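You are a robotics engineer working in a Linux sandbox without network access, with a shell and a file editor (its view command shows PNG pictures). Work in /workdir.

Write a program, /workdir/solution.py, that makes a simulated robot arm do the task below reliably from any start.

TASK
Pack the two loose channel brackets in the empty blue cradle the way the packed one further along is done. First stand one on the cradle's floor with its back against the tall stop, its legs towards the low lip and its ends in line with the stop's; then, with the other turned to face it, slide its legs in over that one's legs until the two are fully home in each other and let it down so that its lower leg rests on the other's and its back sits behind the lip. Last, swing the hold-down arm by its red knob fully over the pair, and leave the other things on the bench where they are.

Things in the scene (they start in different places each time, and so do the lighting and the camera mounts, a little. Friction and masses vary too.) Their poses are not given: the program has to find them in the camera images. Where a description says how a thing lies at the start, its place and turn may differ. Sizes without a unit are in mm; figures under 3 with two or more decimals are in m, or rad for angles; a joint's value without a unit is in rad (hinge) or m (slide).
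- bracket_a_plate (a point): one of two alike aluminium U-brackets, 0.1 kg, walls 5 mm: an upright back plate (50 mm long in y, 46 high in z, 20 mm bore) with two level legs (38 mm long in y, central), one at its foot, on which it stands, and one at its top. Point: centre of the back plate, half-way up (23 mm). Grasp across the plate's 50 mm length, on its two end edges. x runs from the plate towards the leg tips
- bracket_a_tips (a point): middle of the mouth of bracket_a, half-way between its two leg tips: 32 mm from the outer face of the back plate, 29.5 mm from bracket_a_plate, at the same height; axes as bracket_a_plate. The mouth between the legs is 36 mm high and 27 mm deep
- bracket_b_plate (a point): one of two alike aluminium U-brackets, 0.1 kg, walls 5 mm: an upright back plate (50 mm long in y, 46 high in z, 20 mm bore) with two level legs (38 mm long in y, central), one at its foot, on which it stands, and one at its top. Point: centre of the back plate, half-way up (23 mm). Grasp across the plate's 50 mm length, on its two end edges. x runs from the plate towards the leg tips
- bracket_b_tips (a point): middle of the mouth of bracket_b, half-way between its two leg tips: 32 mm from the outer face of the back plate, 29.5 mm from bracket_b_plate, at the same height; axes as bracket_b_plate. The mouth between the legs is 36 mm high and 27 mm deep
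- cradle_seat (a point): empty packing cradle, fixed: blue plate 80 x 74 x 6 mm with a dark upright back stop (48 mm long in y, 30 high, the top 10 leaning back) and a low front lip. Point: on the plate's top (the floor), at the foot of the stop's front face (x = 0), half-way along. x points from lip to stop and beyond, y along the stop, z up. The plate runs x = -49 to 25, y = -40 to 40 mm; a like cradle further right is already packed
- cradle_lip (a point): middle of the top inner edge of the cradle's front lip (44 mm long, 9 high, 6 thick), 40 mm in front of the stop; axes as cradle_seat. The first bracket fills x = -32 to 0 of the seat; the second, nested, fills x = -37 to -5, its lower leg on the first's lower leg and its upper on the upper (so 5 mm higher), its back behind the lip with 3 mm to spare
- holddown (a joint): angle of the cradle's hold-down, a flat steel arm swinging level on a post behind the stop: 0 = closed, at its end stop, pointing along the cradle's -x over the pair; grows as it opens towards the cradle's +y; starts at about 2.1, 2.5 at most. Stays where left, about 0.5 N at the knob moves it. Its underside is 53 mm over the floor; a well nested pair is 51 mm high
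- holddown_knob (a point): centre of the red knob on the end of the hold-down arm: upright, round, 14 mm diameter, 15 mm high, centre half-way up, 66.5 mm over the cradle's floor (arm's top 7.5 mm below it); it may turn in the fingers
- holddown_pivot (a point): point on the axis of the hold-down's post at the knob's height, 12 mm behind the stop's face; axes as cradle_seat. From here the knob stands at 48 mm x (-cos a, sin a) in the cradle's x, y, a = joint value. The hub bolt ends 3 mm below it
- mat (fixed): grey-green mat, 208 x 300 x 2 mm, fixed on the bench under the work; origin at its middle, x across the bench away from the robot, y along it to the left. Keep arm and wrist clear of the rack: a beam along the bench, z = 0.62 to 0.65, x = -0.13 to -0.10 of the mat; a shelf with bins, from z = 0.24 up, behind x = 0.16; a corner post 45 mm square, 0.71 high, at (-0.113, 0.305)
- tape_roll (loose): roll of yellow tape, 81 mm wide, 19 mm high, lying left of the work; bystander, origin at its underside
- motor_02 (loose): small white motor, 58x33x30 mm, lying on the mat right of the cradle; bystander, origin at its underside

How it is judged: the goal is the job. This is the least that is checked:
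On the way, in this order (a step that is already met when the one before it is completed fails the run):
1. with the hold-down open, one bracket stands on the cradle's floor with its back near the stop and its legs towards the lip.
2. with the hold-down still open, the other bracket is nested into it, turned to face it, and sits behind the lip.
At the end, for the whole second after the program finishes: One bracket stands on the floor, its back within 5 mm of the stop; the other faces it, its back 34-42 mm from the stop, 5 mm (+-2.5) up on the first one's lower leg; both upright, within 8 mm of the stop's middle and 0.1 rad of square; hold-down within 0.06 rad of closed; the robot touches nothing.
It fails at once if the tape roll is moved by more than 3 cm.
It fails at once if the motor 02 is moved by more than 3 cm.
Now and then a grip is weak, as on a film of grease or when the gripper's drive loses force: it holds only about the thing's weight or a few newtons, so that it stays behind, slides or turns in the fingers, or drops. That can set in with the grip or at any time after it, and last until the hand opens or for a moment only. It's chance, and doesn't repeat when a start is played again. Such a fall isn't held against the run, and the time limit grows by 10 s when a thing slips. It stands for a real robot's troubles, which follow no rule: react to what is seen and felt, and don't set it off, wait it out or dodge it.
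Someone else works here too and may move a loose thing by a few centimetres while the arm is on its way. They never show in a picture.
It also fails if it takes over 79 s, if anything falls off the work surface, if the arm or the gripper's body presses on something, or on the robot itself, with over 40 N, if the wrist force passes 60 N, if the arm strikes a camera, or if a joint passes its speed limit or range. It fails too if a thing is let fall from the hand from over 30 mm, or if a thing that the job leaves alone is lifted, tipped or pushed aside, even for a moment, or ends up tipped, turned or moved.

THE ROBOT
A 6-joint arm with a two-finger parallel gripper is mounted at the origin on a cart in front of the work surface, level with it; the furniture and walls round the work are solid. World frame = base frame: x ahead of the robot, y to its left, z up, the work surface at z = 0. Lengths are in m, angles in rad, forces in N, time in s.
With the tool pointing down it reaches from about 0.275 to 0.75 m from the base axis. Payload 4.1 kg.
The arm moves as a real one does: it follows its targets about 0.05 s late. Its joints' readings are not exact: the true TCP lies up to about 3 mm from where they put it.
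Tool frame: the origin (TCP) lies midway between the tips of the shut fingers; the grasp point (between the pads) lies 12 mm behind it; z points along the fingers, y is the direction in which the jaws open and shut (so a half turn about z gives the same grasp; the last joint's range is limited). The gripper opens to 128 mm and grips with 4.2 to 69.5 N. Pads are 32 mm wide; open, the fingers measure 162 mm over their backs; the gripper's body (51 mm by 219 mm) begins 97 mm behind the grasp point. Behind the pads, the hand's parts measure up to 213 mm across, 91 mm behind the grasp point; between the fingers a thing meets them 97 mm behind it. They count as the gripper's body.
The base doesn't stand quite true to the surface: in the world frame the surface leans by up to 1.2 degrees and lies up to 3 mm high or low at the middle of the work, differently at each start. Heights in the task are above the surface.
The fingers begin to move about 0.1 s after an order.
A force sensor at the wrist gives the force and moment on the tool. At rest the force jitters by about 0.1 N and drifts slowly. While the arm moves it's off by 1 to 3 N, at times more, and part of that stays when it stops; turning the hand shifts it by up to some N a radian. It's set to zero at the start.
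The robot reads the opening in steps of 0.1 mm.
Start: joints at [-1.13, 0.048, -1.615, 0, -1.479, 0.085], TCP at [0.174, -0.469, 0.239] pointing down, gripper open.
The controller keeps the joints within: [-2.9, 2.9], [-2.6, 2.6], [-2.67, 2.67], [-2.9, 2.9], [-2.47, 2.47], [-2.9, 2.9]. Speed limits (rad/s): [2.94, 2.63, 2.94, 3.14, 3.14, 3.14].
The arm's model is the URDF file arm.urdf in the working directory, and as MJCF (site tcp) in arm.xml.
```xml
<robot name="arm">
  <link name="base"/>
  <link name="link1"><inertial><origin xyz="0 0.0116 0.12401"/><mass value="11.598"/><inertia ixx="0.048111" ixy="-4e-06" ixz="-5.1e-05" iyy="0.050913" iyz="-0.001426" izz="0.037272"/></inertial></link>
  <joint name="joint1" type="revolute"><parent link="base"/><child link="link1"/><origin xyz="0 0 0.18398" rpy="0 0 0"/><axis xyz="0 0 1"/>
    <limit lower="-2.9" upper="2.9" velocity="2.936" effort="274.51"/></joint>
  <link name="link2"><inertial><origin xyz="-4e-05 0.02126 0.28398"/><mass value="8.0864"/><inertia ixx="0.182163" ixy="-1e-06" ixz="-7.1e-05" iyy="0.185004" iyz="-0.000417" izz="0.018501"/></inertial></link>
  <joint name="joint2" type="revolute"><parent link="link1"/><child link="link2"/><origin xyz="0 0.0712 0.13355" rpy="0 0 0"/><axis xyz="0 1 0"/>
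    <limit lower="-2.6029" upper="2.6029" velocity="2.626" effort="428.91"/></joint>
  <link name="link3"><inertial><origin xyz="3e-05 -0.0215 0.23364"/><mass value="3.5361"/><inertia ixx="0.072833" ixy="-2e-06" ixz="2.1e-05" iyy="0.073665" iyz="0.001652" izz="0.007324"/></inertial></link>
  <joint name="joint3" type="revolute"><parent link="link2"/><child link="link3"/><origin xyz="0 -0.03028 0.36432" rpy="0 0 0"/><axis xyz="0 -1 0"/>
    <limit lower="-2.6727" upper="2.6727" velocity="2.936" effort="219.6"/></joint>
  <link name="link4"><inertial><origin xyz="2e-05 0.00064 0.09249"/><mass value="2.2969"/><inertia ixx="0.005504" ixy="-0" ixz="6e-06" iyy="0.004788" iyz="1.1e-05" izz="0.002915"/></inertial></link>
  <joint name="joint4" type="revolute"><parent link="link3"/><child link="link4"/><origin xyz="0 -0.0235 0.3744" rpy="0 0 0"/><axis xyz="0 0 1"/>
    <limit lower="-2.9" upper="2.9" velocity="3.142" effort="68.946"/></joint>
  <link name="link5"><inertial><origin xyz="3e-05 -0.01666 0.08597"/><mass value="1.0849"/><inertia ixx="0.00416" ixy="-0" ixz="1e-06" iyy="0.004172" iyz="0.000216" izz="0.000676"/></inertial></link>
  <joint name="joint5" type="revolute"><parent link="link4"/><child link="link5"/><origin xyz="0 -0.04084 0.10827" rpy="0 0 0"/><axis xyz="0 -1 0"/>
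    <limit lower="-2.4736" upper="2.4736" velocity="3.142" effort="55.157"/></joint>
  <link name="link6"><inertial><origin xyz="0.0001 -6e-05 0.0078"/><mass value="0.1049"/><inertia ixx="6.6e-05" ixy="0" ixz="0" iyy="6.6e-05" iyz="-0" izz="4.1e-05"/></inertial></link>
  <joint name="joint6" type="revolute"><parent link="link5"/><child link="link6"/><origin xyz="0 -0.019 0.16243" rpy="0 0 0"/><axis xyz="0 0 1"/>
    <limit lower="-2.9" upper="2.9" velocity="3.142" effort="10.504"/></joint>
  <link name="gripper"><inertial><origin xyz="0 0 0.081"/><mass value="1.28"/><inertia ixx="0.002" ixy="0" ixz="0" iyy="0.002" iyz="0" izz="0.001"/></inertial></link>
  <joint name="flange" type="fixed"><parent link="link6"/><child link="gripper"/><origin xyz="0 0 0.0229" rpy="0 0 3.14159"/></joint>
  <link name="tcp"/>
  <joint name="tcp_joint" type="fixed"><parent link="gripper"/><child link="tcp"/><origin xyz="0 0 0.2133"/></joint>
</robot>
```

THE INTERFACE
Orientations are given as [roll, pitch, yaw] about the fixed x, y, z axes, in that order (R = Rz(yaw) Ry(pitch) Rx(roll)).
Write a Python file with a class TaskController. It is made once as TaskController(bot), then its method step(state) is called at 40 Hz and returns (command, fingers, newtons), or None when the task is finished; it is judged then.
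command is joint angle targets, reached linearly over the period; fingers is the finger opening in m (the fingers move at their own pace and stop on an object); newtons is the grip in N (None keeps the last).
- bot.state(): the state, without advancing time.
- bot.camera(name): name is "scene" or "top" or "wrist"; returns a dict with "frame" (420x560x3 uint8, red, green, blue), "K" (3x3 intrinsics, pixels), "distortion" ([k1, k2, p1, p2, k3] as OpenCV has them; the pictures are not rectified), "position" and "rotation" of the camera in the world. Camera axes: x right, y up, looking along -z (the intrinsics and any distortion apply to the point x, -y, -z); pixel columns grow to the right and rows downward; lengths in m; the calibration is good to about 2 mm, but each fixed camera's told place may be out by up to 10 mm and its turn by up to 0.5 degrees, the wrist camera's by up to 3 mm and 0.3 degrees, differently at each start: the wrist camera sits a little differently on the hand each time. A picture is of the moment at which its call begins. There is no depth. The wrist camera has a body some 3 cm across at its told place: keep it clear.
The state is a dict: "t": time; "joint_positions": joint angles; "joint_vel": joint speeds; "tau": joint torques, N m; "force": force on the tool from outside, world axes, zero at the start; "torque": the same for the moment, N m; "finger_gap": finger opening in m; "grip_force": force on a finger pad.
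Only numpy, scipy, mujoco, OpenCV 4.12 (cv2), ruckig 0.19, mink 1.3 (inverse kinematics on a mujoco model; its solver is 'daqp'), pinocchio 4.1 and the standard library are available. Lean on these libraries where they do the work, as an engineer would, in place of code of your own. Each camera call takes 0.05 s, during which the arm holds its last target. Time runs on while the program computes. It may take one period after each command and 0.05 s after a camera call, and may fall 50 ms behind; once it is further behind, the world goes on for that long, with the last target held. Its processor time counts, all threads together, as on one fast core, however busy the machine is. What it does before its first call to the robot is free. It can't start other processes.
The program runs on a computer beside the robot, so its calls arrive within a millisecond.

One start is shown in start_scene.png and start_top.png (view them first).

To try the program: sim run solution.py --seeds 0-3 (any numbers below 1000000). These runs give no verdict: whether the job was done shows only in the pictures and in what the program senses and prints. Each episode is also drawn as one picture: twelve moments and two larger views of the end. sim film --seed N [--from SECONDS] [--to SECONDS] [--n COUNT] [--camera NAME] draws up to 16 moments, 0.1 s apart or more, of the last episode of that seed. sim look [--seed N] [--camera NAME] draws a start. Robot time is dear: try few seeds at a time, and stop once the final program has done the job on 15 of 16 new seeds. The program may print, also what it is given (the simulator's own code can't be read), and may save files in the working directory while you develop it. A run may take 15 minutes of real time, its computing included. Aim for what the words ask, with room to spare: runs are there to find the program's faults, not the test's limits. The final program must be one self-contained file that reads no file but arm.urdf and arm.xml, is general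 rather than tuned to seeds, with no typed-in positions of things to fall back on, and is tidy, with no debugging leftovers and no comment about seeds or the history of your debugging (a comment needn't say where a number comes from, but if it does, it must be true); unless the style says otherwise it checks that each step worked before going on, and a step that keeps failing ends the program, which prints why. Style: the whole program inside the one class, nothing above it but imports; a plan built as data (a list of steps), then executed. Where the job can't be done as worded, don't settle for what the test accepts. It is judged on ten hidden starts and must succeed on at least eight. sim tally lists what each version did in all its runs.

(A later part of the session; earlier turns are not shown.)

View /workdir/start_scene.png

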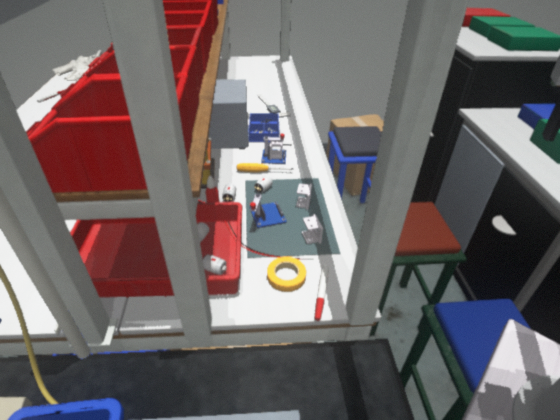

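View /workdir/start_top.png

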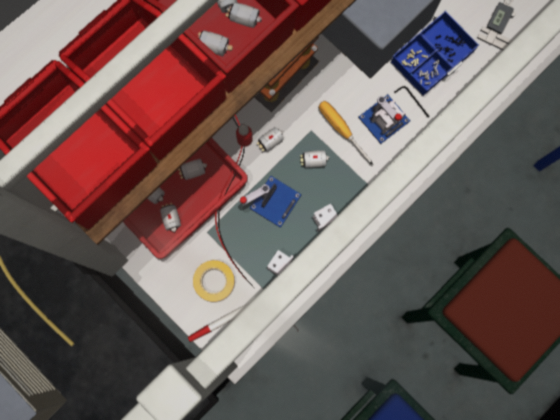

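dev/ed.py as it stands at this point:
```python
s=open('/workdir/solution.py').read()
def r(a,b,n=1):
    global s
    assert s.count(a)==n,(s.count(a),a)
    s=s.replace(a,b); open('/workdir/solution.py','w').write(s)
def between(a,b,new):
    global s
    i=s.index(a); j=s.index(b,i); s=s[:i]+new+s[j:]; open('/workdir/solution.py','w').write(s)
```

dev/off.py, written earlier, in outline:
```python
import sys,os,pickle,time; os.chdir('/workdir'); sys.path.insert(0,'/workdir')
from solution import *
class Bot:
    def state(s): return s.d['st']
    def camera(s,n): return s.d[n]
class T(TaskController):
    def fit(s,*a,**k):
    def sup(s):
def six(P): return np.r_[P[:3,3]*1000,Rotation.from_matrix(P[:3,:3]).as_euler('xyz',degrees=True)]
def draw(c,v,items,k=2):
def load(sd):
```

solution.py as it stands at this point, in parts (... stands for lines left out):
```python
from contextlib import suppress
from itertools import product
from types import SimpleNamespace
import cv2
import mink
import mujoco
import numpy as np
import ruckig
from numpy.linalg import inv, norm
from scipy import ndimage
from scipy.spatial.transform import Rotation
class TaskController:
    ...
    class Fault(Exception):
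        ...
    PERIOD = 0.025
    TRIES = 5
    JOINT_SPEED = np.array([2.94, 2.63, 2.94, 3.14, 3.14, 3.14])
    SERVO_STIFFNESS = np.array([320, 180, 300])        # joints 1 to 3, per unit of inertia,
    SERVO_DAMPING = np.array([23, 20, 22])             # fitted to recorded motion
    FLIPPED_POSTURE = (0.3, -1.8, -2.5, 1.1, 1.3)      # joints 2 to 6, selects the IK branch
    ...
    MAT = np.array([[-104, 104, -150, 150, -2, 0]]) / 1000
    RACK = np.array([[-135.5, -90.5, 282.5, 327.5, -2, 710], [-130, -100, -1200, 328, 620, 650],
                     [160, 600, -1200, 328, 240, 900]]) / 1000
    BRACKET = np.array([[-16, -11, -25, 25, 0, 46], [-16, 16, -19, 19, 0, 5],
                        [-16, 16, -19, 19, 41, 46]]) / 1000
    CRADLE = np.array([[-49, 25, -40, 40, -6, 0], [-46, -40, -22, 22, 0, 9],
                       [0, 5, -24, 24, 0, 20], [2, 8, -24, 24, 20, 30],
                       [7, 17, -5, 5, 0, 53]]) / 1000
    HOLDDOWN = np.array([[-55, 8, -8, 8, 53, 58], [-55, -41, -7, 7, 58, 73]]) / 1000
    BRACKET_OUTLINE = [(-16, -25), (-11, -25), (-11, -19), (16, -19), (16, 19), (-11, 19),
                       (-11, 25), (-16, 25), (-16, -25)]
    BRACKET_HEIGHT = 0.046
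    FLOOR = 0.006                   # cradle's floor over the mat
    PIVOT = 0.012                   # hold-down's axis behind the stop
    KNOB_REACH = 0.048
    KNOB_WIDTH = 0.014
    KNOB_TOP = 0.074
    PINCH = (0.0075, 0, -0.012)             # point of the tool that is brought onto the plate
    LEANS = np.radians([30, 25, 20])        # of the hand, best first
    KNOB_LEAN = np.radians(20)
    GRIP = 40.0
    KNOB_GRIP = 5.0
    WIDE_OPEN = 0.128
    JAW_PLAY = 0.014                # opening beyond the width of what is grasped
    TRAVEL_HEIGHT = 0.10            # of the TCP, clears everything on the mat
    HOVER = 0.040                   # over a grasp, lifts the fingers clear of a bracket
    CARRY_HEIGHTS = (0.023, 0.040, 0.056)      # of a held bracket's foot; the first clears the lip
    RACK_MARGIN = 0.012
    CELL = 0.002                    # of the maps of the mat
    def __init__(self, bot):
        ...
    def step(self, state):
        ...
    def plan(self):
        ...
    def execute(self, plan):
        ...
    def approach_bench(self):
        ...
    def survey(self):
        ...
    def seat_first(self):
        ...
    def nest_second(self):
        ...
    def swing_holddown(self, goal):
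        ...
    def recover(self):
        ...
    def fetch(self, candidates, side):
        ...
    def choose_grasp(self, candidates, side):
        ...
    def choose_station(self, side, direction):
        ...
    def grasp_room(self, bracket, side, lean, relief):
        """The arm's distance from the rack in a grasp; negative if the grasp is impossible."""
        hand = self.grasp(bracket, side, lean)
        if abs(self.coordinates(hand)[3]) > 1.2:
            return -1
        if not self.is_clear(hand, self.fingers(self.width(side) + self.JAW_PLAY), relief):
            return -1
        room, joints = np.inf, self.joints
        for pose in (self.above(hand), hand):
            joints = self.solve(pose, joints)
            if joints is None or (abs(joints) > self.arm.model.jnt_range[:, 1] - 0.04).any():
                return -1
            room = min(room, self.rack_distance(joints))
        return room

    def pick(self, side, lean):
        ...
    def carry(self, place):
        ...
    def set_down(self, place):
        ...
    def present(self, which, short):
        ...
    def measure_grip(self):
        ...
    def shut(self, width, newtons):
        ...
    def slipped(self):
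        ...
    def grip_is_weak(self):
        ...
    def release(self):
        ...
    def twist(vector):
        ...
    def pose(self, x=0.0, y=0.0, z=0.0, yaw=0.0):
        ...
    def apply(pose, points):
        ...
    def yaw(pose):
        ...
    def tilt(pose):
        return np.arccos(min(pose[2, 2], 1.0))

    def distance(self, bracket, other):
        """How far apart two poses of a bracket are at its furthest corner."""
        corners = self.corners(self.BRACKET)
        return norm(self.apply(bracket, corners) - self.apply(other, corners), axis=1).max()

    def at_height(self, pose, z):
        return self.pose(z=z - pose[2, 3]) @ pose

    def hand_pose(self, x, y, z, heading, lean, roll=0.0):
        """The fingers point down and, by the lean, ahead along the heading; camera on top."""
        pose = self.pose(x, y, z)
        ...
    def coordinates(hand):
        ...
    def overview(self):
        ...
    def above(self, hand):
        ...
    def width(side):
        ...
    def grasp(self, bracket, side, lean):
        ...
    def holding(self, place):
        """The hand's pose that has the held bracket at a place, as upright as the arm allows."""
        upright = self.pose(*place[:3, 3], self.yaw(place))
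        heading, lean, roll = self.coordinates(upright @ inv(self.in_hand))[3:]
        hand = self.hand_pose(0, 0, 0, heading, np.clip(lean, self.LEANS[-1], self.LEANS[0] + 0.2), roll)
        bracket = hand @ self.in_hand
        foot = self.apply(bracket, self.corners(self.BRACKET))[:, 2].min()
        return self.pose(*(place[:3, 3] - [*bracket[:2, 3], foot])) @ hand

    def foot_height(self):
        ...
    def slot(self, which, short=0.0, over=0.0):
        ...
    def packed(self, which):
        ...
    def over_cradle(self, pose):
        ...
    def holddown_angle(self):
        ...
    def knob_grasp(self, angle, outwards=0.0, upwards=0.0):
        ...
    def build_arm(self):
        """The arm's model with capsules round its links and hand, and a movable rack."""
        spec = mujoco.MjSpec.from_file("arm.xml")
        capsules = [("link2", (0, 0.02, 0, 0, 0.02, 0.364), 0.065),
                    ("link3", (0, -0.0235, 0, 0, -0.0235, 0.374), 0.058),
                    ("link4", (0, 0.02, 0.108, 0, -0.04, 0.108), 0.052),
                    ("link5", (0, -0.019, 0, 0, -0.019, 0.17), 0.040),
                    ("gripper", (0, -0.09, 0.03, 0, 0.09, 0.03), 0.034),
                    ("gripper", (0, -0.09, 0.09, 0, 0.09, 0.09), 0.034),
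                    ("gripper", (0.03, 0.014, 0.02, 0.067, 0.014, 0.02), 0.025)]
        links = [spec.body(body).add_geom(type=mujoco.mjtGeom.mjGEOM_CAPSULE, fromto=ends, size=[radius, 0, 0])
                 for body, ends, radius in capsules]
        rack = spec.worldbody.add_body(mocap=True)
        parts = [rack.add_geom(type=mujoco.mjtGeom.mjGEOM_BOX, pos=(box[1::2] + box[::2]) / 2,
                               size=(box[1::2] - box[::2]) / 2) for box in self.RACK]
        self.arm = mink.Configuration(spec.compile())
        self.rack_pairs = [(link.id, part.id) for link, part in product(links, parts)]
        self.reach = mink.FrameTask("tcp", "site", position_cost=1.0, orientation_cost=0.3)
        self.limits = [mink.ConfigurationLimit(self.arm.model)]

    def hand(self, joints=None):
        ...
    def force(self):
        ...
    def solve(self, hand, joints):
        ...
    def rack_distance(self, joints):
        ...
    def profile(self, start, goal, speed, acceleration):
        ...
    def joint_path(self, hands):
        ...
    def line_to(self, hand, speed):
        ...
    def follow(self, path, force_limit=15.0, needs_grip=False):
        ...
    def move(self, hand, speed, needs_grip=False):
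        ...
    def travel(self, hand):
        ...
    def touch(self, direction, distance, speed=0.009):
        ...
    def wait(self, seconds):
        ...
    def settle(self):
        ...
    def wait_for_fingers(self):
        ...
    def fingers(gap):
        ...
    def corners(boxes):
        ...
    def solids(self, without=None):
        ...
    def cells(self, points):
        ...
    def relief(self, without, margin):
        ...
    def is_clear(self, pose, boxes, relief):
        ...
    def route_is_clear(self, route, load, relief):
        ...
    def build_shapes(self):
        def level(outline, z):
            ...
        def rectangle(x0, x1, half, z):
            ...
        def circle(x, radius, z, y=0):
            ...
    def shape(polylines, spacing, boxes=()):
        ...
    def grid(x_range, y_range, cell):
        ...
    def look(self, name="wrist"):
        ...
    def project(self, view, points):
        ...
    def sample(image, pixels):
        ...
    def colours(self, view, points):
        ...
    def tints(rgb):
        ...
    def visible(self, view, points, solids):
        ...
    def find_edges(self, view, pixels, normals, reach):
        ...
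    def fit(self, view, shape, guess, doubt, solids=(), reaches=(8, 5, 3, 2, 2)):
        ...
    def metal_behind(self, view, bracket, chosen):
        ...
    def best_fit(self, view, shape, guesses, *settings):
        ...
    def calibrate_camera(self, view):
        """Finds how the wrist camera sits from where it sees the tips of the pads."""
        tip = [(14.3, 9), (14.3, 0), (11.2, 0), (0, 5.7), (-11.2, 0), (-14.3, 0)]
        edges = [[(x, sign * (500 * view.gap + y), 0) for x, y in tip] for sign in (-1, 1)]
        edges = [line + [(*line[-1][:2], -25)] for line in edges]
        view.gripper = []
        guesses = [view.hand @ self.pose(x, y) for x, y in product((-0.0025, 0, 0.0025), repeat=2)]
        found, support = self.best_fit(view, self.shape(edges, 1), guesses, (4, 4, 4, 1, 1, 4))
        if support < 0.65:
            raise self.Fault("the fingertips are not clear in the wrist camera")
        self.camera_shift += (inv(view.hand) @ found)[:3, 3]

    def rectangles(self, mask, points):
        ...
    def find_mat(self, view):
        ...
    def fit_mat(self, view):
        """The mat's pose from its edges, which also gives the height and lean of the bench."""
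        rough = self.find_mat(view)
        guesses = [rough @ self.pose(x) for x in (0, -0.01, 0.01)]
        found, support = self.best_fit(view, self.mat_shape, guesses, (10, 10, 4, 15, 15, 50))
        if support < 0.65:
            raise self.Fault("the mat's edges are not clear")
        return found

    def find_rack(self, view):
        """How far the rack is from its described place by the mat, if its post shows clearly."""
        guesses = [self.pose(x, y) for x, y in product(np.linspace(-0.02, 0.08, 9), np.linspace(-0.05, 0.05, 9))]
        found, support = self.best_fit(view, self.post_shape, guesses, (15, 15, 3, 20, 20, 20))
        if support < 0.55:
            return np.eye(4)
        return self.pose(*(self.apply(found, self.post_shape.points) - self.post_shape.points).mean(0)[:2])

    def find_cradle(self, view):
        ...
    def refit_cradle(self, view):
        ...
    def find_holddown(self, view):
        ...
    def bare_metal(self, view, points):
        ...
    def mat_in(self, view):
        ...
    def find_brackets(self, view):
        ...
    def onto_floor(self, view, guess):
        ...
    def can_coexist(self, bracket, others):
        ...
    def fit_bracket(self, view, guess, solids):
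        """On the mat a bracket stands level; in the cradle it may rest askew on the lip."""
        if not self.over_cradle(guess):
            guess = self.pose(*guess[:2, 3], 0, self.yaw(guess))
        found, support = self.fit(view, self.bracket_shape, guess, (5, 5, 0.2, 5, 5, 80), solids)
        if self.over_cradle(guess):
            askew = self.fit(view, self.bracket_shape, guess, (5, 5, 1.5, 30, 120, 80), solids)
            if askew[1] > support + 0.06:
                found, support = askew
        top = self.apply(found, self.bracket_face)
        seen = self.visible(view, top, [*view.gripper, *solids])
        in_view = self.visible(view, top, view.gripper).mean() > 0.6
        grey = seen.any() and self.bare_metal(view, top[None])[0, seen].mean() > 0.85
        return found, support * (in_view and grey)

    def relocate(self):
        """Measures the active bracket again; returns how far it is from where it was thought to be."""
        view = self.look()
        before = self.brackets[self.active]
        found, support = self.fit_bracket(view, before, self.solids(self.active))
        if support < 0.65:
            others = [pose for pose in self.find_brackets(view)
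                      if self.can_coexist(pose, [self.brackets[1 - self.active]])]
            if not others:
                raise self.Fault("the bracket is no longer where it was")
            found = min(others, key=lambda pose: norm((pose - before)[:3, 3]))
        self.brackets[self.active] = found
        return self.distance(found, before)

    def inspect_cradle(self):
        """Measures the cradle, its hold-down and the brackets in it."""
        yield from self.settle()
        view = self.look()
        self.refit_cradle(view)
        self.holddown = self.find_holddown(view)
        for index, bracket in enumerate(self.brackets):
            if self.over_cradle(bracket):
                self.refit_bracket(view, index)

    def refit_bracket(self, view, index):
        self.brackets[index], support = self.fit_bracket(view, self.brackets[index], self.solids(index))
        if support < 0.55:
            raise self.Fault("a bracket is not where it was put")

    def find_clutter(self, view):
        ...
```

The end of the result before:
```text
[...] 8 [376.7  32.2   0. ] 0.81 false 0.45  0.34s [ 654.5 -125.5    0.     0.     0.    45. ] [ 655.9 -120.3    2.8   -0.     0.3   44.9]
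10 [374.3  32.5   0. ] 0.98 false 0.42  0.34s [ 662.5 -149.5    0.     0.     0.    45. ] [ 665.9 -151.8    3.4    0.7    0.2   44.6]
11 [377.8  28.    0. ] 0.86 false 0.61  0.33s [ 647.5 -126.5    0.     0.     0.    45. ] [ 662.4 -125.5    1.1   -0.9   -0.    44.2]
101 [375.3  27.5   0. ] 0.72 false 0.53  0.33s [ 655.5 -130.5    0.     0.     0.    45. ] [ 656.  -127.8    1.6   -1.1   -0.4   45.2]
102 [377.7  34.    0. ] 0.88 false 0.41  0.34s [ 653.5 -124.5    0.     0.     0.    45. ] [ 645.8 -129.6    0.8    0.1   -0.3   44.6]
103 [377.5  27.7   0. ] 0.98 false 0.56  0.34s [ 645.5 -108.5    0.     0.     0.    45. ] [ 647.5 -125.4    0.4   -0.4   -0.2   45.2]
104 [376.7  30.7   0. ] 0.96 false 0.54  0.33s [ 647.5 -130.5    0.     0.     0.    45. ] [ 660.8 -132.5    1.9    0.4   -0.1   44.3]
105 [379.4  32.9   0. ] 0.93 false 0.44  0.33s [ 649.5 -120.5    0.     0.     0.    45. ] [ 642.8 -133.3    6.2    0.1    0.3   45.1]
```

```bash
cd /workdir/dev; python - <<'E'
from ed import *
r('''        if support < 0.55:
            return np.eye(4)''','''        if support < 0.65:
            return np.eye(4)''')
between("    def relocate","    def inspect_cradle",'''    def relocate(self):
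        """Measures the loose brackets again; returns how far the active one is from where it was."""
        view = self.look()
        before, other = self.brackets[self.active], self.brackets[1 - self.active]
        if not self.track(view, self.active):
            raise self.Fault("the bracket is no longer where it was")
        if not self.over_cradle(other) and self.visible(view, self.apply(other, self.bracket_face), view.gripper).all():
            self.track(view, 1 - self.active)
        return self.distance(self.brackets[self.active], before)

    def track(self, view, index):
        """Looks for a bracket where it was, then everywhere in the picture; False if it is not found."""
        found, support = self.fit_bracket(view, self.brackets[index], self.solids(index))
        if support < 0.7:
            found = next((pose for pose in self.find_brackets(view)
                          if self.can_coexist(pose, [self.brackets[1 - index]])), None)
        if found is not None:
            self.brackets[index] = found
        return found is not None

''')
E
cat > mc.py <<'E'
from off import *
import io,contextlib,collections
rng=np.random.default_rng(int(sys.argv[1]));U=rng.uniform
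class K(TaskController):
    def approach_bench(s): yield
    def survey(s): yield from s.travel(s.overview()); s.brackets=s.B
    def relocate(s): return 0
    def measure_grip(s): yield
    def refit_cradle(s,v): pass
    def refit_bracket(s,v,i): pass
    def look(s): pass
    def find_holddown(s,v): return s.holddown
    def inspect_cradle(s):
        yield
        if s.active is None: s.holddown=s.cradle@s.pose(s.PIVOT)
    def touch(s,d,dist,*a): yield from s.move(s.pose(*np.array(d)*(dist-.004))@s.hand(),.05)
    def shut(s,w,n): s.held_gap=s.opening=w; yield
    def follow(s,p,*a,**k): s.mn=min(s.mn,min(s.rack_distance(q) for q in p[::-4])); yield from super().follow(p,*a,**k)
mins=[]
for n in range(50):
    b=Bot();st=dict(t=0,joint_positions=np.array([-.8,.28,-1.75,-2.57,1.19,1.3]),joint_vel=np.zeros(6),force=np.zeros(3),finger_gap=.128,grip_force=40);b.d={'st':st};c=K(b);c.mn=1
    c.mat=c.pose(.656,-.129,0,np.radians(44.8))@c.pose(U(-.015,.015),U(-.025,.025)); c.rack=inv(c.mat)@c.pose(.377,.031,0,np.radians(44.8))@c.pose(.113,-.305)
    c.cradle=c.pose(U(.053,.068),U(.005,.045),.006,U(-.23,.23));c.holddown=c.cradle@c.pose(c.PIVOT,yaw=-U(1.9,2.2))
    c.B=[c.pose(U(-.048,-.028),U(-.075,-.018),0,U(-.6,.6)),c.pose(U(-.048,-.028),U(.078,.122),0,U(-.6,.6))]
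    if n%2: a=U(0,6.3);k=rng.integers(2);c.B[k]=c.pose(.035*np.cos(a),.035*np.sin(a))@c.B[k]
    c.clutter=.035*(norm(c.map[...,:2]-(.06,-.11),axis=2)<.035)+.015*(abs(c.map[...,1])>.17); B0=[six(x)[[0,1,5]] for x in c.B]
    o=io.StringIO()
    with contextlib.redirect_stdout(o):
        while (r:=c.step(st)) is not None and o.getvalue().count('\n')==o.getvalue().count('done'): st=dict(st,t=st['t']+.025,joint_positions=c.joints,finger_gap=r[1])
    mins.append(c.mn)
    if 'packed' not in o.getvalue(): print(n,B0,six(c.cradle)[[0,1,5]],o.getvalue().splitlines()[-1])
print('min rack mm',np.sort(mins)[:8]*1000)
E
cd ..; for i in 1 2 3 4; do OPENBLAS_NUM_THREADS=1 python dev/mc.py $i > dev/mc$i.txt 2>&1 & done; wait; cat dev/mc?.txt | sed 's/array//g'
```

```text
min rack mm [22.9 26.5 26.6 26.8 29.6 31.2 32.  33.9]
35 [([-39.5, -34.7,  15.9]), ([-31.9, 147. ,  -8.9])] [55.6 36.9 13.1] 24.4 s, nest the second bracket: no grasp is clear of the rack and the other things
min rack mm [17.  23.2 27.2 30.1 30.3 31.1 32.3 32.9]
18 [([-30. , -24.7, -25.1]), ([-35.5, 117.3, -20.6])] [56.2 26.7 -8.7] 17.4 s, nest the second bracket: no grasp is clear of the rack and the other things
min rack mm [28.2 29.2 33.1 33.3 33.6 34.1 35.3 35.7]
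min rack mm [14.7 27.4 31.7 32.1 33.2 34.1 34.4 34.7]
```

```bash
cd /workdir/dev; python - <<'E'
from ed import *
r("(0, -0.09, 0.03, 0, 0.09, 0.03)","(0, -0.086, 0.03, 0, 0.086, 0.03)")
r("(0, -0.09, 0.09, 0, 0.09, 0.09)","(0, -0.086, 0.09, 0, 0.086, 0.09)")
r("[3]) > 1.2:","[3]) > 1.4:")
E
cd ..; for i in 2 3; do OPENBLAS_NUM_THREADS=1 python dev/mc.py $i > dev/mc$i.txt 2>&1 & done; wait; cat dev/mc[23].txt | sed 's/array//g'; sed -n 1,420p solution.py
```

```text
35 [([-39.5, -34.7,  15.9]), ([-31.9, 147. ,  -8.9])] [55.6 36.9 13.1] 24.4 s, nest the second bracket: no grasp is clear of the rack and the other things
min rack mm [26.8 27.2 30.1 33.8 34.3 34.8 35.1 35.6]
min rack mm [32.2 32.7 33.1 33.2 33.3 33.7 34.  34.1]
from contextlib import suppress
from itertools import product
from types import SimpleNamespace

import cv2
import mink
import mujoco
import numpy as np
import ruckig
from numpy.linalg import inv, norm
from scipy import ndimage
from scipy.spatial.transform import Rotation


class TaskController:
    """Nests two channel brackets in the cradle and closes the hold-down.

    The rack's post stands between the base and the work, so the arm works with its wrist
    flipped and the hand leaning away from the post. A leaning hand cannot make a half turn
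    there: a bracket is turned round in quarter turns and set down on the mat between them.

    Poses are 4x4 matrices in the frame of the mat's top. A bracket's frame is under the
    middle of its footprint, x towards the leg tips. The side it is grasped from is counted
    in quarter turns: 0 is from behind the plate, 2 from the legs, 1 and 3 from its ends.
    Whatever takes time is a generator that yields once per control period.
    """

    class Fault(Exception):
        """A step did not work."""

    PERIOD = 0.025
    TRIES = 5
    JOINT_SPEED = np.array([2.94, 2.63, 2.94, 3.14, 3.14, 3.14])
    SERVO_STIFFNESS = np.array([320, 180, 300])        # joints 1 to 3, per unit of inertia,
    SERVO_DAMPING = np.array([23, 20, 22])             # fitted to recorded motion
    FLIPPED_POSTURE = (0.3, -1.8, -2.5, 1.1, 1.3)      # joints 2 to 6, selects the IK branch

    # Solids are lists of boxes (x0, x1, y0, y1, z0, z1), written in mm.
    MAT = np.array([[-104, 104, -150, 150, -2, 0]]) / 1000
    RACK = np.array([[-135.5, -90.5, 282.5, 327.5, -2, 710], [-130, -100, -1200, 328, 620, 650],
                     [160, 600, -1200, 328, 240, 900]]) / 1000
    BRACKET = np.array([[-16, -11, -25, 25, 0, 46], [-16, 16, -19, 19, 0, 5],
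                        [-16, 16, -19, 19, 41, 46]]) / 1000
    CRADLE = np.array([[-49, 25, -40, 40, -6, 0], [-46, -40, -22, 22, 0, 9],
                       [0, 5, -24, 24, 0, 20], [2, 8, -24, 24, 20, 30],
                       [7, 17, -5, 5, 0, 53]]) / 1000
    HOLDDOWN = np.array([[-55, 8, -8, 8, 53, 58], [-55, -41, -7, 7, 58, 73]]) / 1000
    BRACKET_OUTLINE = [(-16, -25), (-11, -25), (-11, -19), (16, -19), (16, 19), (-11, 19),
                       (-11, 25), (-16, 25), (-16, -25)]
    BRACKET_HEIGHT = 0.046
    FLOOR = 0.006                   # cradle's floor over the mat
    PIVOT = 0.012                   # hold-down's axis behind the stop
    KNOB_REACH = 0.048
    KNOB_WIDTH = 0.014
    KNOB_TOP = 0.074

    PINCH = (0.0075, 0, -0.012)             # point of the tool that is brought onto the plate
    LEANS = np.radians([30, 25, 20])        # of the hand, best first
    KNOB_LEAN = np.radians(20)
    GRIP = 40.0
    KNOB_GRIP = 5.0
    WIDE_OPEN = 0.128
    JAW_PLAY = 0.014                # opening beyond the width of what is grasped
    TRAVEL_HEIGHT = 0.10            # of the TCP, clears everything on the mat
    HOVER = 0.040                   # over a grasp, lifts the fingers clear of a bracket
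    CARRY_HEIGHTS = (0.023, 0.040, 0.056)      # of a held bracket's foot; the first clears the lip
    RACK_MARGIN = 0.012
    CELL = 0.002                    # of the maps of the mat

    def __init__(self, bot):
        cv2.setNumThreads(1)
        self.bot = bot
        self.build_arm()
        self.build_shapes()
        self.mat = np.eye(4)                # in the world
        self.rack = np.eye(4)               # the mat does not always lie alike under the rack
        self.camera_shift = np.zeros(3)     # error of the wrist camera's told place, tool axes
        self.cradle = self.holddown = None
        self.clutter = np.zeros(self.map.shape[:2])
        self.brackets = []
        self.active = None                  # index of the bracket being handled
        self.in_hand = self.held_gap = None
        self.refuge = None                  # last pose of the hand with a safe place under the bracket
        self.state = bot.state()
        self.joints = np.array(self.state["joint_positions"])
        self.speeds, self.lead = np.zeros(3), np.zeros(3)
        self.opening, self.newtons = self.WIDE_OPEN, self.GRIP
        self.program = self.execute(self.plan())

    def step(self, state):
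        self.state = state
        before = self.joints
        if next(self.program, "done") == "done":
            return None
        # The heavy joints lag and then overshoot unless the command leads their acceleration.
        speeds = (self.joints - before)[:3] / self.PERIOD
        self.lead = ((self.SERVO_DAMPING * self.lead + np.clip(speeds - self.speeds, -0.15, 0.15))
                     / (self.SERVO_DAMPING + self.SERVO_STIFFNESS * self.PERIOD))
        self.speeds = speeds
        return self.joints + np.r_[self.lead, 0, 0, 0], self.opening, self.newtons

    # ------------------------------------------------------------------ the plan

    def plan(self):
        """Steps as (name, action, test of its outcome)."""
        return [
            ("go to the bench", self.approach_bench, lambda: self.cradle is not None),
            ("find the brackets", self.survey, lambda: len(self.brackets) == 2),
            ("seat the first bracket", self.seat_first, lambda: self.packed(0) is not None),
            ("nest the second bracket", self.nest_second, lambda: self.packed(1) is not None),
            ("close the hold-down", lambda: self.swing_holddown(0.0),
             lambda: abs(self.holddown_angle()) < 0.035),
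        ]

    def execute(self, plan):
        """Keeps doing the first step whose outcome is not there, so undone work is redone."""
        failures = {name: 0 for name, _, _ in plan}
        while pending := next((step for step in plan if not step[2]()), None):
            name, action, achieved = pending
            try:
                yield from action()
                if not achieved():
                    raise self.Fault("the camera does not show the intended outcome")
                print(f"{self.state['t']:.1f} s, {name}: done")
            except self.Fault as fault:
                print(f"{self.state['t']:.1f} s, {name}: {fault}")
                failures[name] += 1
                try:
                    yield from self.recover()
                except self.Fault as stuck:
                    print(f"giving up, the hand is stuck: {stuck}")
                    return
                if failures[name] >= self.TRIES and not achieved():
                    print(f"giving up: could not {name} in {self.TRIES} tries")
                    return
        print("the brackets are packed")

    def approach_bench(self):
        """Finds the mat from above, flips the wrist on the way there and measures the bench."""
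        self.mat = self.mat @ self.find_mat(self.look("top"))
        facing_post = self.hand_pose(-0.25, 0.18, 0.17, 0.45, self.LEANS[0])
        x, y = (self.mat @ facing_post)[:2, 3]
        joints = self.solve(facing_post, [np.arctan2(y, x) - 0.4, *self.FLIPPED_POSTURE])
        if joints is None:
            raise self.Fault("the mat is out of reach")
        yield from self.follow(self.profile(self.joints, joints, 0.6 * self.JOINT_SPEED, [3.0] * 6))
        yield from self.settle()
        rack_in_world = self.mat @ self.find_rack(self.look())
        yield from self.travel(self.overview())
        self.calibrate_camera(self.look())
        self.mat = self.mat @ self.fit_mat(self.look())
        self.rack = inv(self.mat) @ rack_in_world
        self.cradle = self.find_cradle(self.look())

    def survey(self):
        """Finds the brackets, the hold-down and whatever else lies on the mat."""
        self.active = None
        for x, y in ((0, 0), (0.035, 0.03), (-0.015, -0.04)):
            yield from self.travel(self.pose(x, y) @ self.overview())
            if self.opening < self.WIDE_OPEN:
                self.opening = self.WIDE_OPEN
                yield from self.wait_for_fingers()
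            view = self.look()
            with suppress(self.Fault):
                self.holddown = self.find_holddown(view)
            self.brackets = [] if self.holddown is None else self.find_brackets(view)
            if len(self.brackets) == 2:
                self.clutter = self.find_clutter(view)
                return
        raise self.Fault("the hold-down and two standing brackets are not all to be seen")

    def seat_first(self):
        """Stands a bracket on the floor and slides it back until it meets the stop."""
        in_cradle = [index for index in range(2) if self.over_cradle(self.brackets[index])]
        yield from self.fetch(in_cradle or range(2), side=2)
        yield from self.present(0, 0.005)
        yield from self.move(self.holding(self.slot(0, 0.004, 0.005)), 0.04)
        yield from self.touch(self.cradle[:3, 0], 0.007)
        yield from self.touch(-self.cradle[:3, 2], 0.009)
        yield from self.release()
        self.brackets[self.active] = self.slot(0)
        yield from self.inspect_cradle()

    def nest_second(self):
        """Slides the other bracket in above the lip until it is home, and lets it down."""
        yield from self.fetch([1 - self.packed(0)], side=0)
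        yield from self.present(1, 0.048)
        yield from self.move(self.holding(self.slot(1, 0.004, 0.010)), 0.06, needs_grip=True)
        self.refuge = self.holding(self.slot(1, 0.001, 0.010))
        yield from self.touch(self.cradle[:3, 0], 0.007)
        yield from self.touch(-self.cradle[:3, 2], 0.014)
        yield from self.release()
        self.brackets[self.active] = self.slot(1)
        yield from self.inspect_cradle()

    def swing_holddown(self, goal):
        """Takes the knob lightly and leads it round the post."""
        self.active = None
        self.opening = self.KNOB_WIDTH + self.JAW_PLAY
        yield from self.travel(self.above(self.knob_grasp(min(self.holddown_angle(), 1.0))))
        self.holddown = self.find_holddown(self.look())
        start = self.holddown_angle()
        yield from self.move(self.at_height(self.knob_grasp(start), self.TRAVEL_HEIGHT), 0.15)
        yield from self.move(self.knob_grasp(start), 0.04)
        yield from self.settle()
        unloaded = self.force()
        yield from self.shut(self.KNOB_WIDTH, self.KNOB_GRIP)
        give = np.zeros(2)
        for angle, in self.profile([start], [max(goal, min(start, 0.1))], [1.0], [1.5]):
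            load = self.cradle[:3, :3].T @ (self.force() - unloaded)
            if norm(load) > 20:
                raise self.Fault("the hold-down is blocked")
            # The knob rolls between the pads, so the hand gives way outwards and upwards.
            give += 3e-5 * load @ (-np.cos(angle), np.sin(angle), 0), 4e-6 * load[2]
            yield from self.follow(self.joint_path([self.knob_grasp(angle, *give)]))
        if goal == 0:
            yield from self.touch(-self.cradle[:3, 1], 0.012)
        yield from self.release()
        yield from self.move(self.pose(-0.03) @ self.hand(), 0.25)
        yield from self.inspect_cradle()

    def recover(self):
        """After a fault: puts down what is still held, raises the hand and looks again."""
        was_holding = self.in_hand is not None
        if was_holding and not self.slipped():
            with suppress(self.Fault):
                yield from self.move(self.at_height(self.refuge, self.hand()[2, 3]), 0.08)
            with suppress(self.Fault):
                ground = self.FLOOR * self.over_cradle(self.hand() @ self.in_hand)
                yield from self.touch((0, 0, -1), max(self.foot_height() - ground, 0) + 0.001, 0.018)
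        yield from self.release()
        if was_holding:
            with suppress(self.Fault):
                yield from self.settle()
                self.relocate()
                if norm((self.brackets[self.active] - self.slot(1))[:2, 3]) < 0.06:
                    yield from self.inspect_cradle()
                return
        self.brackets = []

    # ------------------------------------------------------------------ handling brackets

    def fetch(self, candidates, side):
        """Ends with one of the candidates lifted, held from the given side."""
        if self.holddown_angle() < 1.5:
            yield from self.swing_holddown(2.1)
        for _ in range(5):
            self.active, taken, lean = self.choose_grasp(candidates, side)
            if not (yield from self.pick(taken, lean)):
                continue
            if taken == side:
                return
            yield from self.set_down(self.choose_station(taken, 1 if (side - taken) % 4 < 3 else -1))
        raise self.Fault("the bracket did not come to stand as needed")

    def choose_grasp(self, candidates, side):
        """The bracket, side and lean that leave the fewest quarter turns and enough room."""
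        options = []
        for index in candidates:
            relief = self.relief(index, 0.002)
            for taken, lean in product(range(4), self.LEANS):
                room = self.grasp_room(self.brackets[index], taken, lean, relief)
                turns = min((side - taken) % 4, (taken - side) % 4)
                cost = turns + 100 * max(2.5 * self.RACK_MARGIN - room, 0) - lean - room
                if room > self.RACK_MARGIN:
                    options.append((cost, index, taken, lean))
        if not options:
            raise self.Fault("no grasp is clear of the rack and the other things")
        return min(options)[1:]

    def choose_station(self, side, direction):
        """A free place on the mat where the held bracket can be taken from its next side."""
        here = self.brackets[self.active][:2, 3]
        spots = sorted(product(np.arange(-0.07, 0.03, 0.015), np.arange(-0.105, 0.11, 0.015)),
                       key=lambda spot: norm(spot - here))
        grasps = ((side + direction, self.LEANS[0]), (side, self.coordinates(self.hand())[4]))
        for margin, room in ((0.012, 3 * self.RACK_MARGIN), (0.006, 1.5 * self.RACK_MARGIN)):
            relief = self.relief(self.active, margin)
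            for x, y in spots:
                place = self.pose(x, y, 0, -direction * np.pi / 4 - side * np.pi / 2)
                if self.is_clear(self.pose(z=0.001) @ place, self.BRACKET, relief) and all(
                        self.grasp_room(place, *grasp, relief) > room for grasp in grasps):
                    return place
        raise self.Fault("there is no free place to turn the bracket")

    def grasp_room(self, bracket, side, lean, relief):
        """The arm's distance from the rack in a grasp; negative if the grasp is impossible."""
        hand = self.grasp(bracket, side, lean)
        if abs(self.coordinates(hand)[3]) > 1.4:
            return -1
        if not self.is_clear(hand, self.fingers(self.width(side) + self.JAW_PLAY), relief):
            return -1
        room, joints = np.inf, self.joints
        for pose in (self.above(hand), hand):
            joints = self.solve(pose, joints)
            if joints is None or (abs(joints) > self.arm.model.jnt_range[:, 1] - 0.04).any():
                return -1
            room = min(room, self.rack_distance(joints))
        return room

    def pick(self, side, lean):
        """Lifts the active bracket; False if it turns out to stand somewhere else."""
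        self.opening = self.width(side) + self.JAW_PLAY
        yield from self.travel(self.above(self.grasp(self.brackets[self.active], side, lean)))
        if self.relocate() > 0.005:
            return False
        yield from self.move(self.grasp(self.brackets[self.active], side, lean), 0.08)
        yield from self.settle()
        if self.relocate() > 0.004:
            yield from self.release()
            return False
        yield from self.shut(self.width(side), self.GRIP)
        self.in_hand = inv(self.hand()) @ self.brackets[self.active]
        self.refuge = self.hand()
        rise = max(self.CARRY_HEIGHTS[0] - self.foot_height(), 0.003)
        yield from self.move(self.pose(z=rise) @ self.hand(), 0.1, needs_grip=True)
        yield from self.measure_grip()
        return True

    def carry(self, place):
        """Brings the held bracket over a place, as low as what lies on the way allows."""
        relief = self.relief(self.active, 0.004)
        load = [(np.eye(4), self.fingers(self.held_gap)), (self.in_hand, self.BRACKET)]
        here = self.hand() @ self.in_hand
        if self.over_cradle(here) and self.over_cradle(place):
            yield from self.move(self.holding(self.at_height(place, self.CARRY_HEIGHTS[0])), 0.04)
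            return
        detours = [[]] + [[self.pose(*(corner - place[:2, 3])) @ place]
                          for corner in ((place[0, 3], here[1, 3]), (here[0, 3], place[1, 3]))]
        hooked = norm((here - self.brackets[1 - self.active])[:2, 3]) < 0.034
        for height, detour in product(self.CARRY_HEIGHTS[:1] if hooked else self.CARRY_HEIGHTS, detours):
            route = [self.holding(self.at_height(p, height)) for p in (here, *detour, place)]
            if self.route_is_clear(route, load, relief):
                for hand in route[int(height == self.CARRY_HEIGHTS[0]):]:
                    yield from self.move(hand, 0.15, needs_grip=True)
                self.refuge = self.hand()
                return
        raise self.Fault("there is no clear way for the bracket")

    def set_down(self, place):
        yield from self.carry(place)
        yield from self.measure_grip()
        yield from self.move(self.holding(self.at_height(place, 0.004)), 0.06)
        yield from self.touch((0, 0, -1), 0.008)
        yield from self.release()

    def present(self, which, short):
        """Holds the bracket short of its slot and measures it and the cradle in one picture."""
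        here = self.hand() @ self.in_hand
        if which == 1 and self.over_cradle(here):
            short = max(-(inv(self.slot(1)) @ here)[0, 3], 0.005)
        yield from self.carry(self.slot(which, short))
        view = yield from self.measure_grip()
        self.refit_cradle(view)
        if which == 1:
            self.refit_bracket(view, 1 - self.active)
            if self.packed(0) is None:
                raise self.Fault("the first bracket has left its place")
        if self.tilt(self.holding(self.slot(which)) @ self.in_hand) > 0.04:
            raise self.Fault("the bracket has turned in the fingers")
        ready = self.holding(self.at_height(self.slot(which, short), self.CARRY_HEIGHTS[0]))
        if self.distance(ready @ self.in_hand, self.hand() @ self.in_hand) > 0.003:
            yield from self.move(ready, 0.04)

    def measure_grip(self):
        """Updates how the bracket sits between the fingers; returns the picture used."""
        yield from self.settle()
        view = self.look()
        pinch = self.pose(*self.PINCH)
        best, best_support = None, 0
        for turn in (0, 0.15, -0.15, 0.3, -0.3, 0.45, -0.45):
            guess = view.hand @ pinch @ self.twist([0, 0, 0, 0, turn, 0]) @ inv(pinch) @ self.in_hand
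            found, support = self.fit(view, self.bracket_shape, guess, (3, 3, 1, 5, 60, 30),
                                      self.solids(self.active))
            if support - 0.1 * bool(turn) > best_support:
                best, best_support = found, support - 0.1 * bool(turn)
            if best_support > 0.85:
                break
        if best_support < 0.6:
            raise self.Fault("the bracket is not seen in the fingers")
        self.in_hand = inv(view.hand) @ best
        return view

    def shut(self, width, newtons):
        """Grips a thing, with so little spare travel that the fingers cannot flick it if it slips."""
        self.opening, self.newtons = width - 0.006, newtons
        yield from self.wait_for_fingers()
        self.held_gap = self.state["finger_gap"]
        if abs(self.held_gap - width) > 0.003:
            raise self.Fault(f"the fingers shut to {1000 * self.held_gap:.1f} mm")

    def slipped(self):
        return self.held_gap is not None and self.state["finger_gap"] < self.held_gap - 0.0025

    def grip_is_weak(self):
        return self.in_hand is not None and self.state["grip_force"] < 0.8 * self.newtons

    def release(self):
        """Opens the fingers and raises the hand."""
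        if self.in_hand is not None:
            self.brackets[self.active] = self.hand() @ self.in_hand
        if self.held_gap is not None:
            self.opening = self.held_gap + self.JAW_PLAY
            self.in_hand = self.held_gap = None
            yield from self.wait_for_fingers()
        if self.hand()[2, 3] < self.TRAVEL_HEIGHT:
            yield from self.move(self.above(self.hand()), 0.2)

    # ------------------------------------------------------------------ poses

    @staticmethod
    def twist(vector):
        pose = np.eye(4)
        pose[:3, 3] = vector[:3]
        pose[:3, :3] = Rotation.from_rotvec(vector[3:]).as_matrix()
        return pose

    def pose(self, x=0.0, y=0.0, z=0.0, yaw=0.0):
        return self.twist([x, y, z, 0, 0, yaw])
```

```bash
cd /workdir/dev; python - <<'E'
from ed import *
r('''            with suppress(self.Fault):
                yield from self.move(self.at_height(self.refuge''','''            below = self.at_height(self.level(self.hand() @ self.in_hand), 0.001)
            with suppress(self.Fault):
                if not self.is_clear(below, self.BRACKET, self.relief(self.active, 0.002)):
                    yield from self.move(self.at_height(self.refuge''')
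r('''    def at_height(''','''    def level(self, pose):
        return self.pose(*pose[:3, 3], self.yaw(pose))

    def at_height(''')
r('''        upright = self.pose(*place[:3, 3], self.yaw(place))
        heading, lean, roll = self.coordinates(upright @''','''        heading, lean, roll = self.coordinates(self.level(place) @''')
r("guess = self.pose(*guess[:2, 3], 0, self.yaw(guess))","guess = self.at_height(self.level(guess), 0)")
r("                if not achieved():\n","                if not all(test() for _, _, test in plan[:plan.index(pending) + 1]):\n")
r('''        print("the brackets are packed")
''','''        self.report()

    def report(self):
        first, second = (1000 * self.apply(inv(self.cradle) @ self.brackets[self.packed(which)], (-0.016, 0, 0))
                         for which in range(2))
        print(f"packed: backs {-first[0]:.1f} and {-second[0]:.1f} mm from the stop, {first[1]:.1f} and "
              f"{second[1]:.1f} mm off its middle, hold-down at {self.holddown_angle():.3f} rad")
''')
E
cd ..; sim run solution.py --seeds 200-207 | grep -v -E 'printed|: done'
```

```text
seed 200: stopped at 8.15 s: the arm or the gripper's body pressed on something with over 40 N (arm upper on rack_c5) (8.15 s, 1.18 s of it while the program computed)
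  peaks (forces smoothed over 0.04 s; joint_speed as a share of its limit): {'wrist_N': 2.85, 'joint_speed': 0.6}
seed 201: ran (60.43 s, 0.9 s of it while the program computed)
  peaks (forces smoothed over 0.04 s; joint_speed as a share of its limit): {'wrist_N': 9.28, 'joint_speed': 0.6}
    37.0 s, nest the second bracket: the grip has gone weak
    packed: backs -0.4 and 37.1 mm from the stop, -0.6 and -0.8 mm off its middle, hold-down at 0.002 rad
seed 202: ran (54.78 s, 0.88 s of it while the program computed)
  peaks (forces smoothed over 0.04 s; joint_speed as a share of its limit): {'wrist_N': 9.64, 'joint_speed': 0.6}
    packed: backs -0.5 and 37.0 mm from the stop, -0.6 and -0.5 mm off its middle, hold-down at -0.001 rad
seed 203: ran (46.27 s, 0.87 s of it while the program computed)
  peaks (forces smoothed over 0.04 s; joint_speed as a share of its limit): {'wrist_N': 9.89, 'joint_speed': 0.62}
    packed: backs -0.2 and 36.9 mm from the stop, 0.3 and -0.4 mm off its middle, hold-down at 0.003 rad
seed 204: ran (46.35 s, 0.88 s of it while the program computed)
  peaks (forces smoothed over 0.04 s; joint_speed as a share of its limit): {'wrist_N': 10.27, 'joint_speed': 0.62}
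    packed: backs -0.4 and 36.8 mm from the stop, -0.1 and -0.4 mm off its middle, hold-down at 0.018 rad
seed 205: ran (55.35 s, 0.97 s of it while the program computed)
  peaks (forces smoothed over 0.04 s; joint_speed as a share of its limit): {'wrist_N': 10.05, 'joint_speed': 0.6}
    packed: backs -1.3 and 36.8 mm from the stop, -0.0 and -0.6 mm off its middle, hold-down at -0.002 rad
seed 206: ran (63.36 s, 1.26 s of it while the program computed)
  peaks (forces smoothed over 0.04 s; joint_speed as a share of its limit): {'wrist_N': 9.65, 'joint_speed': 0.6}
    33.6 s, seat the first bracket: a bracket is not where it was put
    40.3 s, seat the first bracket: the grip has gone weak
    packed: backs -0.8 and 36.8 mm from the stop, -0.1 and -0.2 mm off its middle, hold-down at 0.002 rad
seed 207: ran (55.04 s, 1.02 s of it while the program computed)
  peaks (forces smoothed over 0.04 s; joint_speed as a share of its limit): {'wrist_N': 14.36, 'joint_speed': 0.6}
    packed: backs -0.0 and 37.0 mm from the stop, -0.2 and -0.4 mm off its middle, hold-down at -0.015 rad
seed 200 drawn, picture: /workdir/pics/film_47_200.png
seed 201 drawn, picture: /workdir/pics/film_47_201.png
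seed 202 drawn, picture: /workdir/pics/film_47_202.png
seed 203 drawn, picture: /workdir/pics/film_47_203.png
seed 204 drawn, picture: /workdir/pics/film_47_204.png
seed 205 drawn, picture: /workdir/pics/film_47_205.png
seed 206 drawn, picture: /workdir/pics/film_47_206.png
seed 207 drawn, picture: /workdir/pics/film_47_207.png
8 run
```

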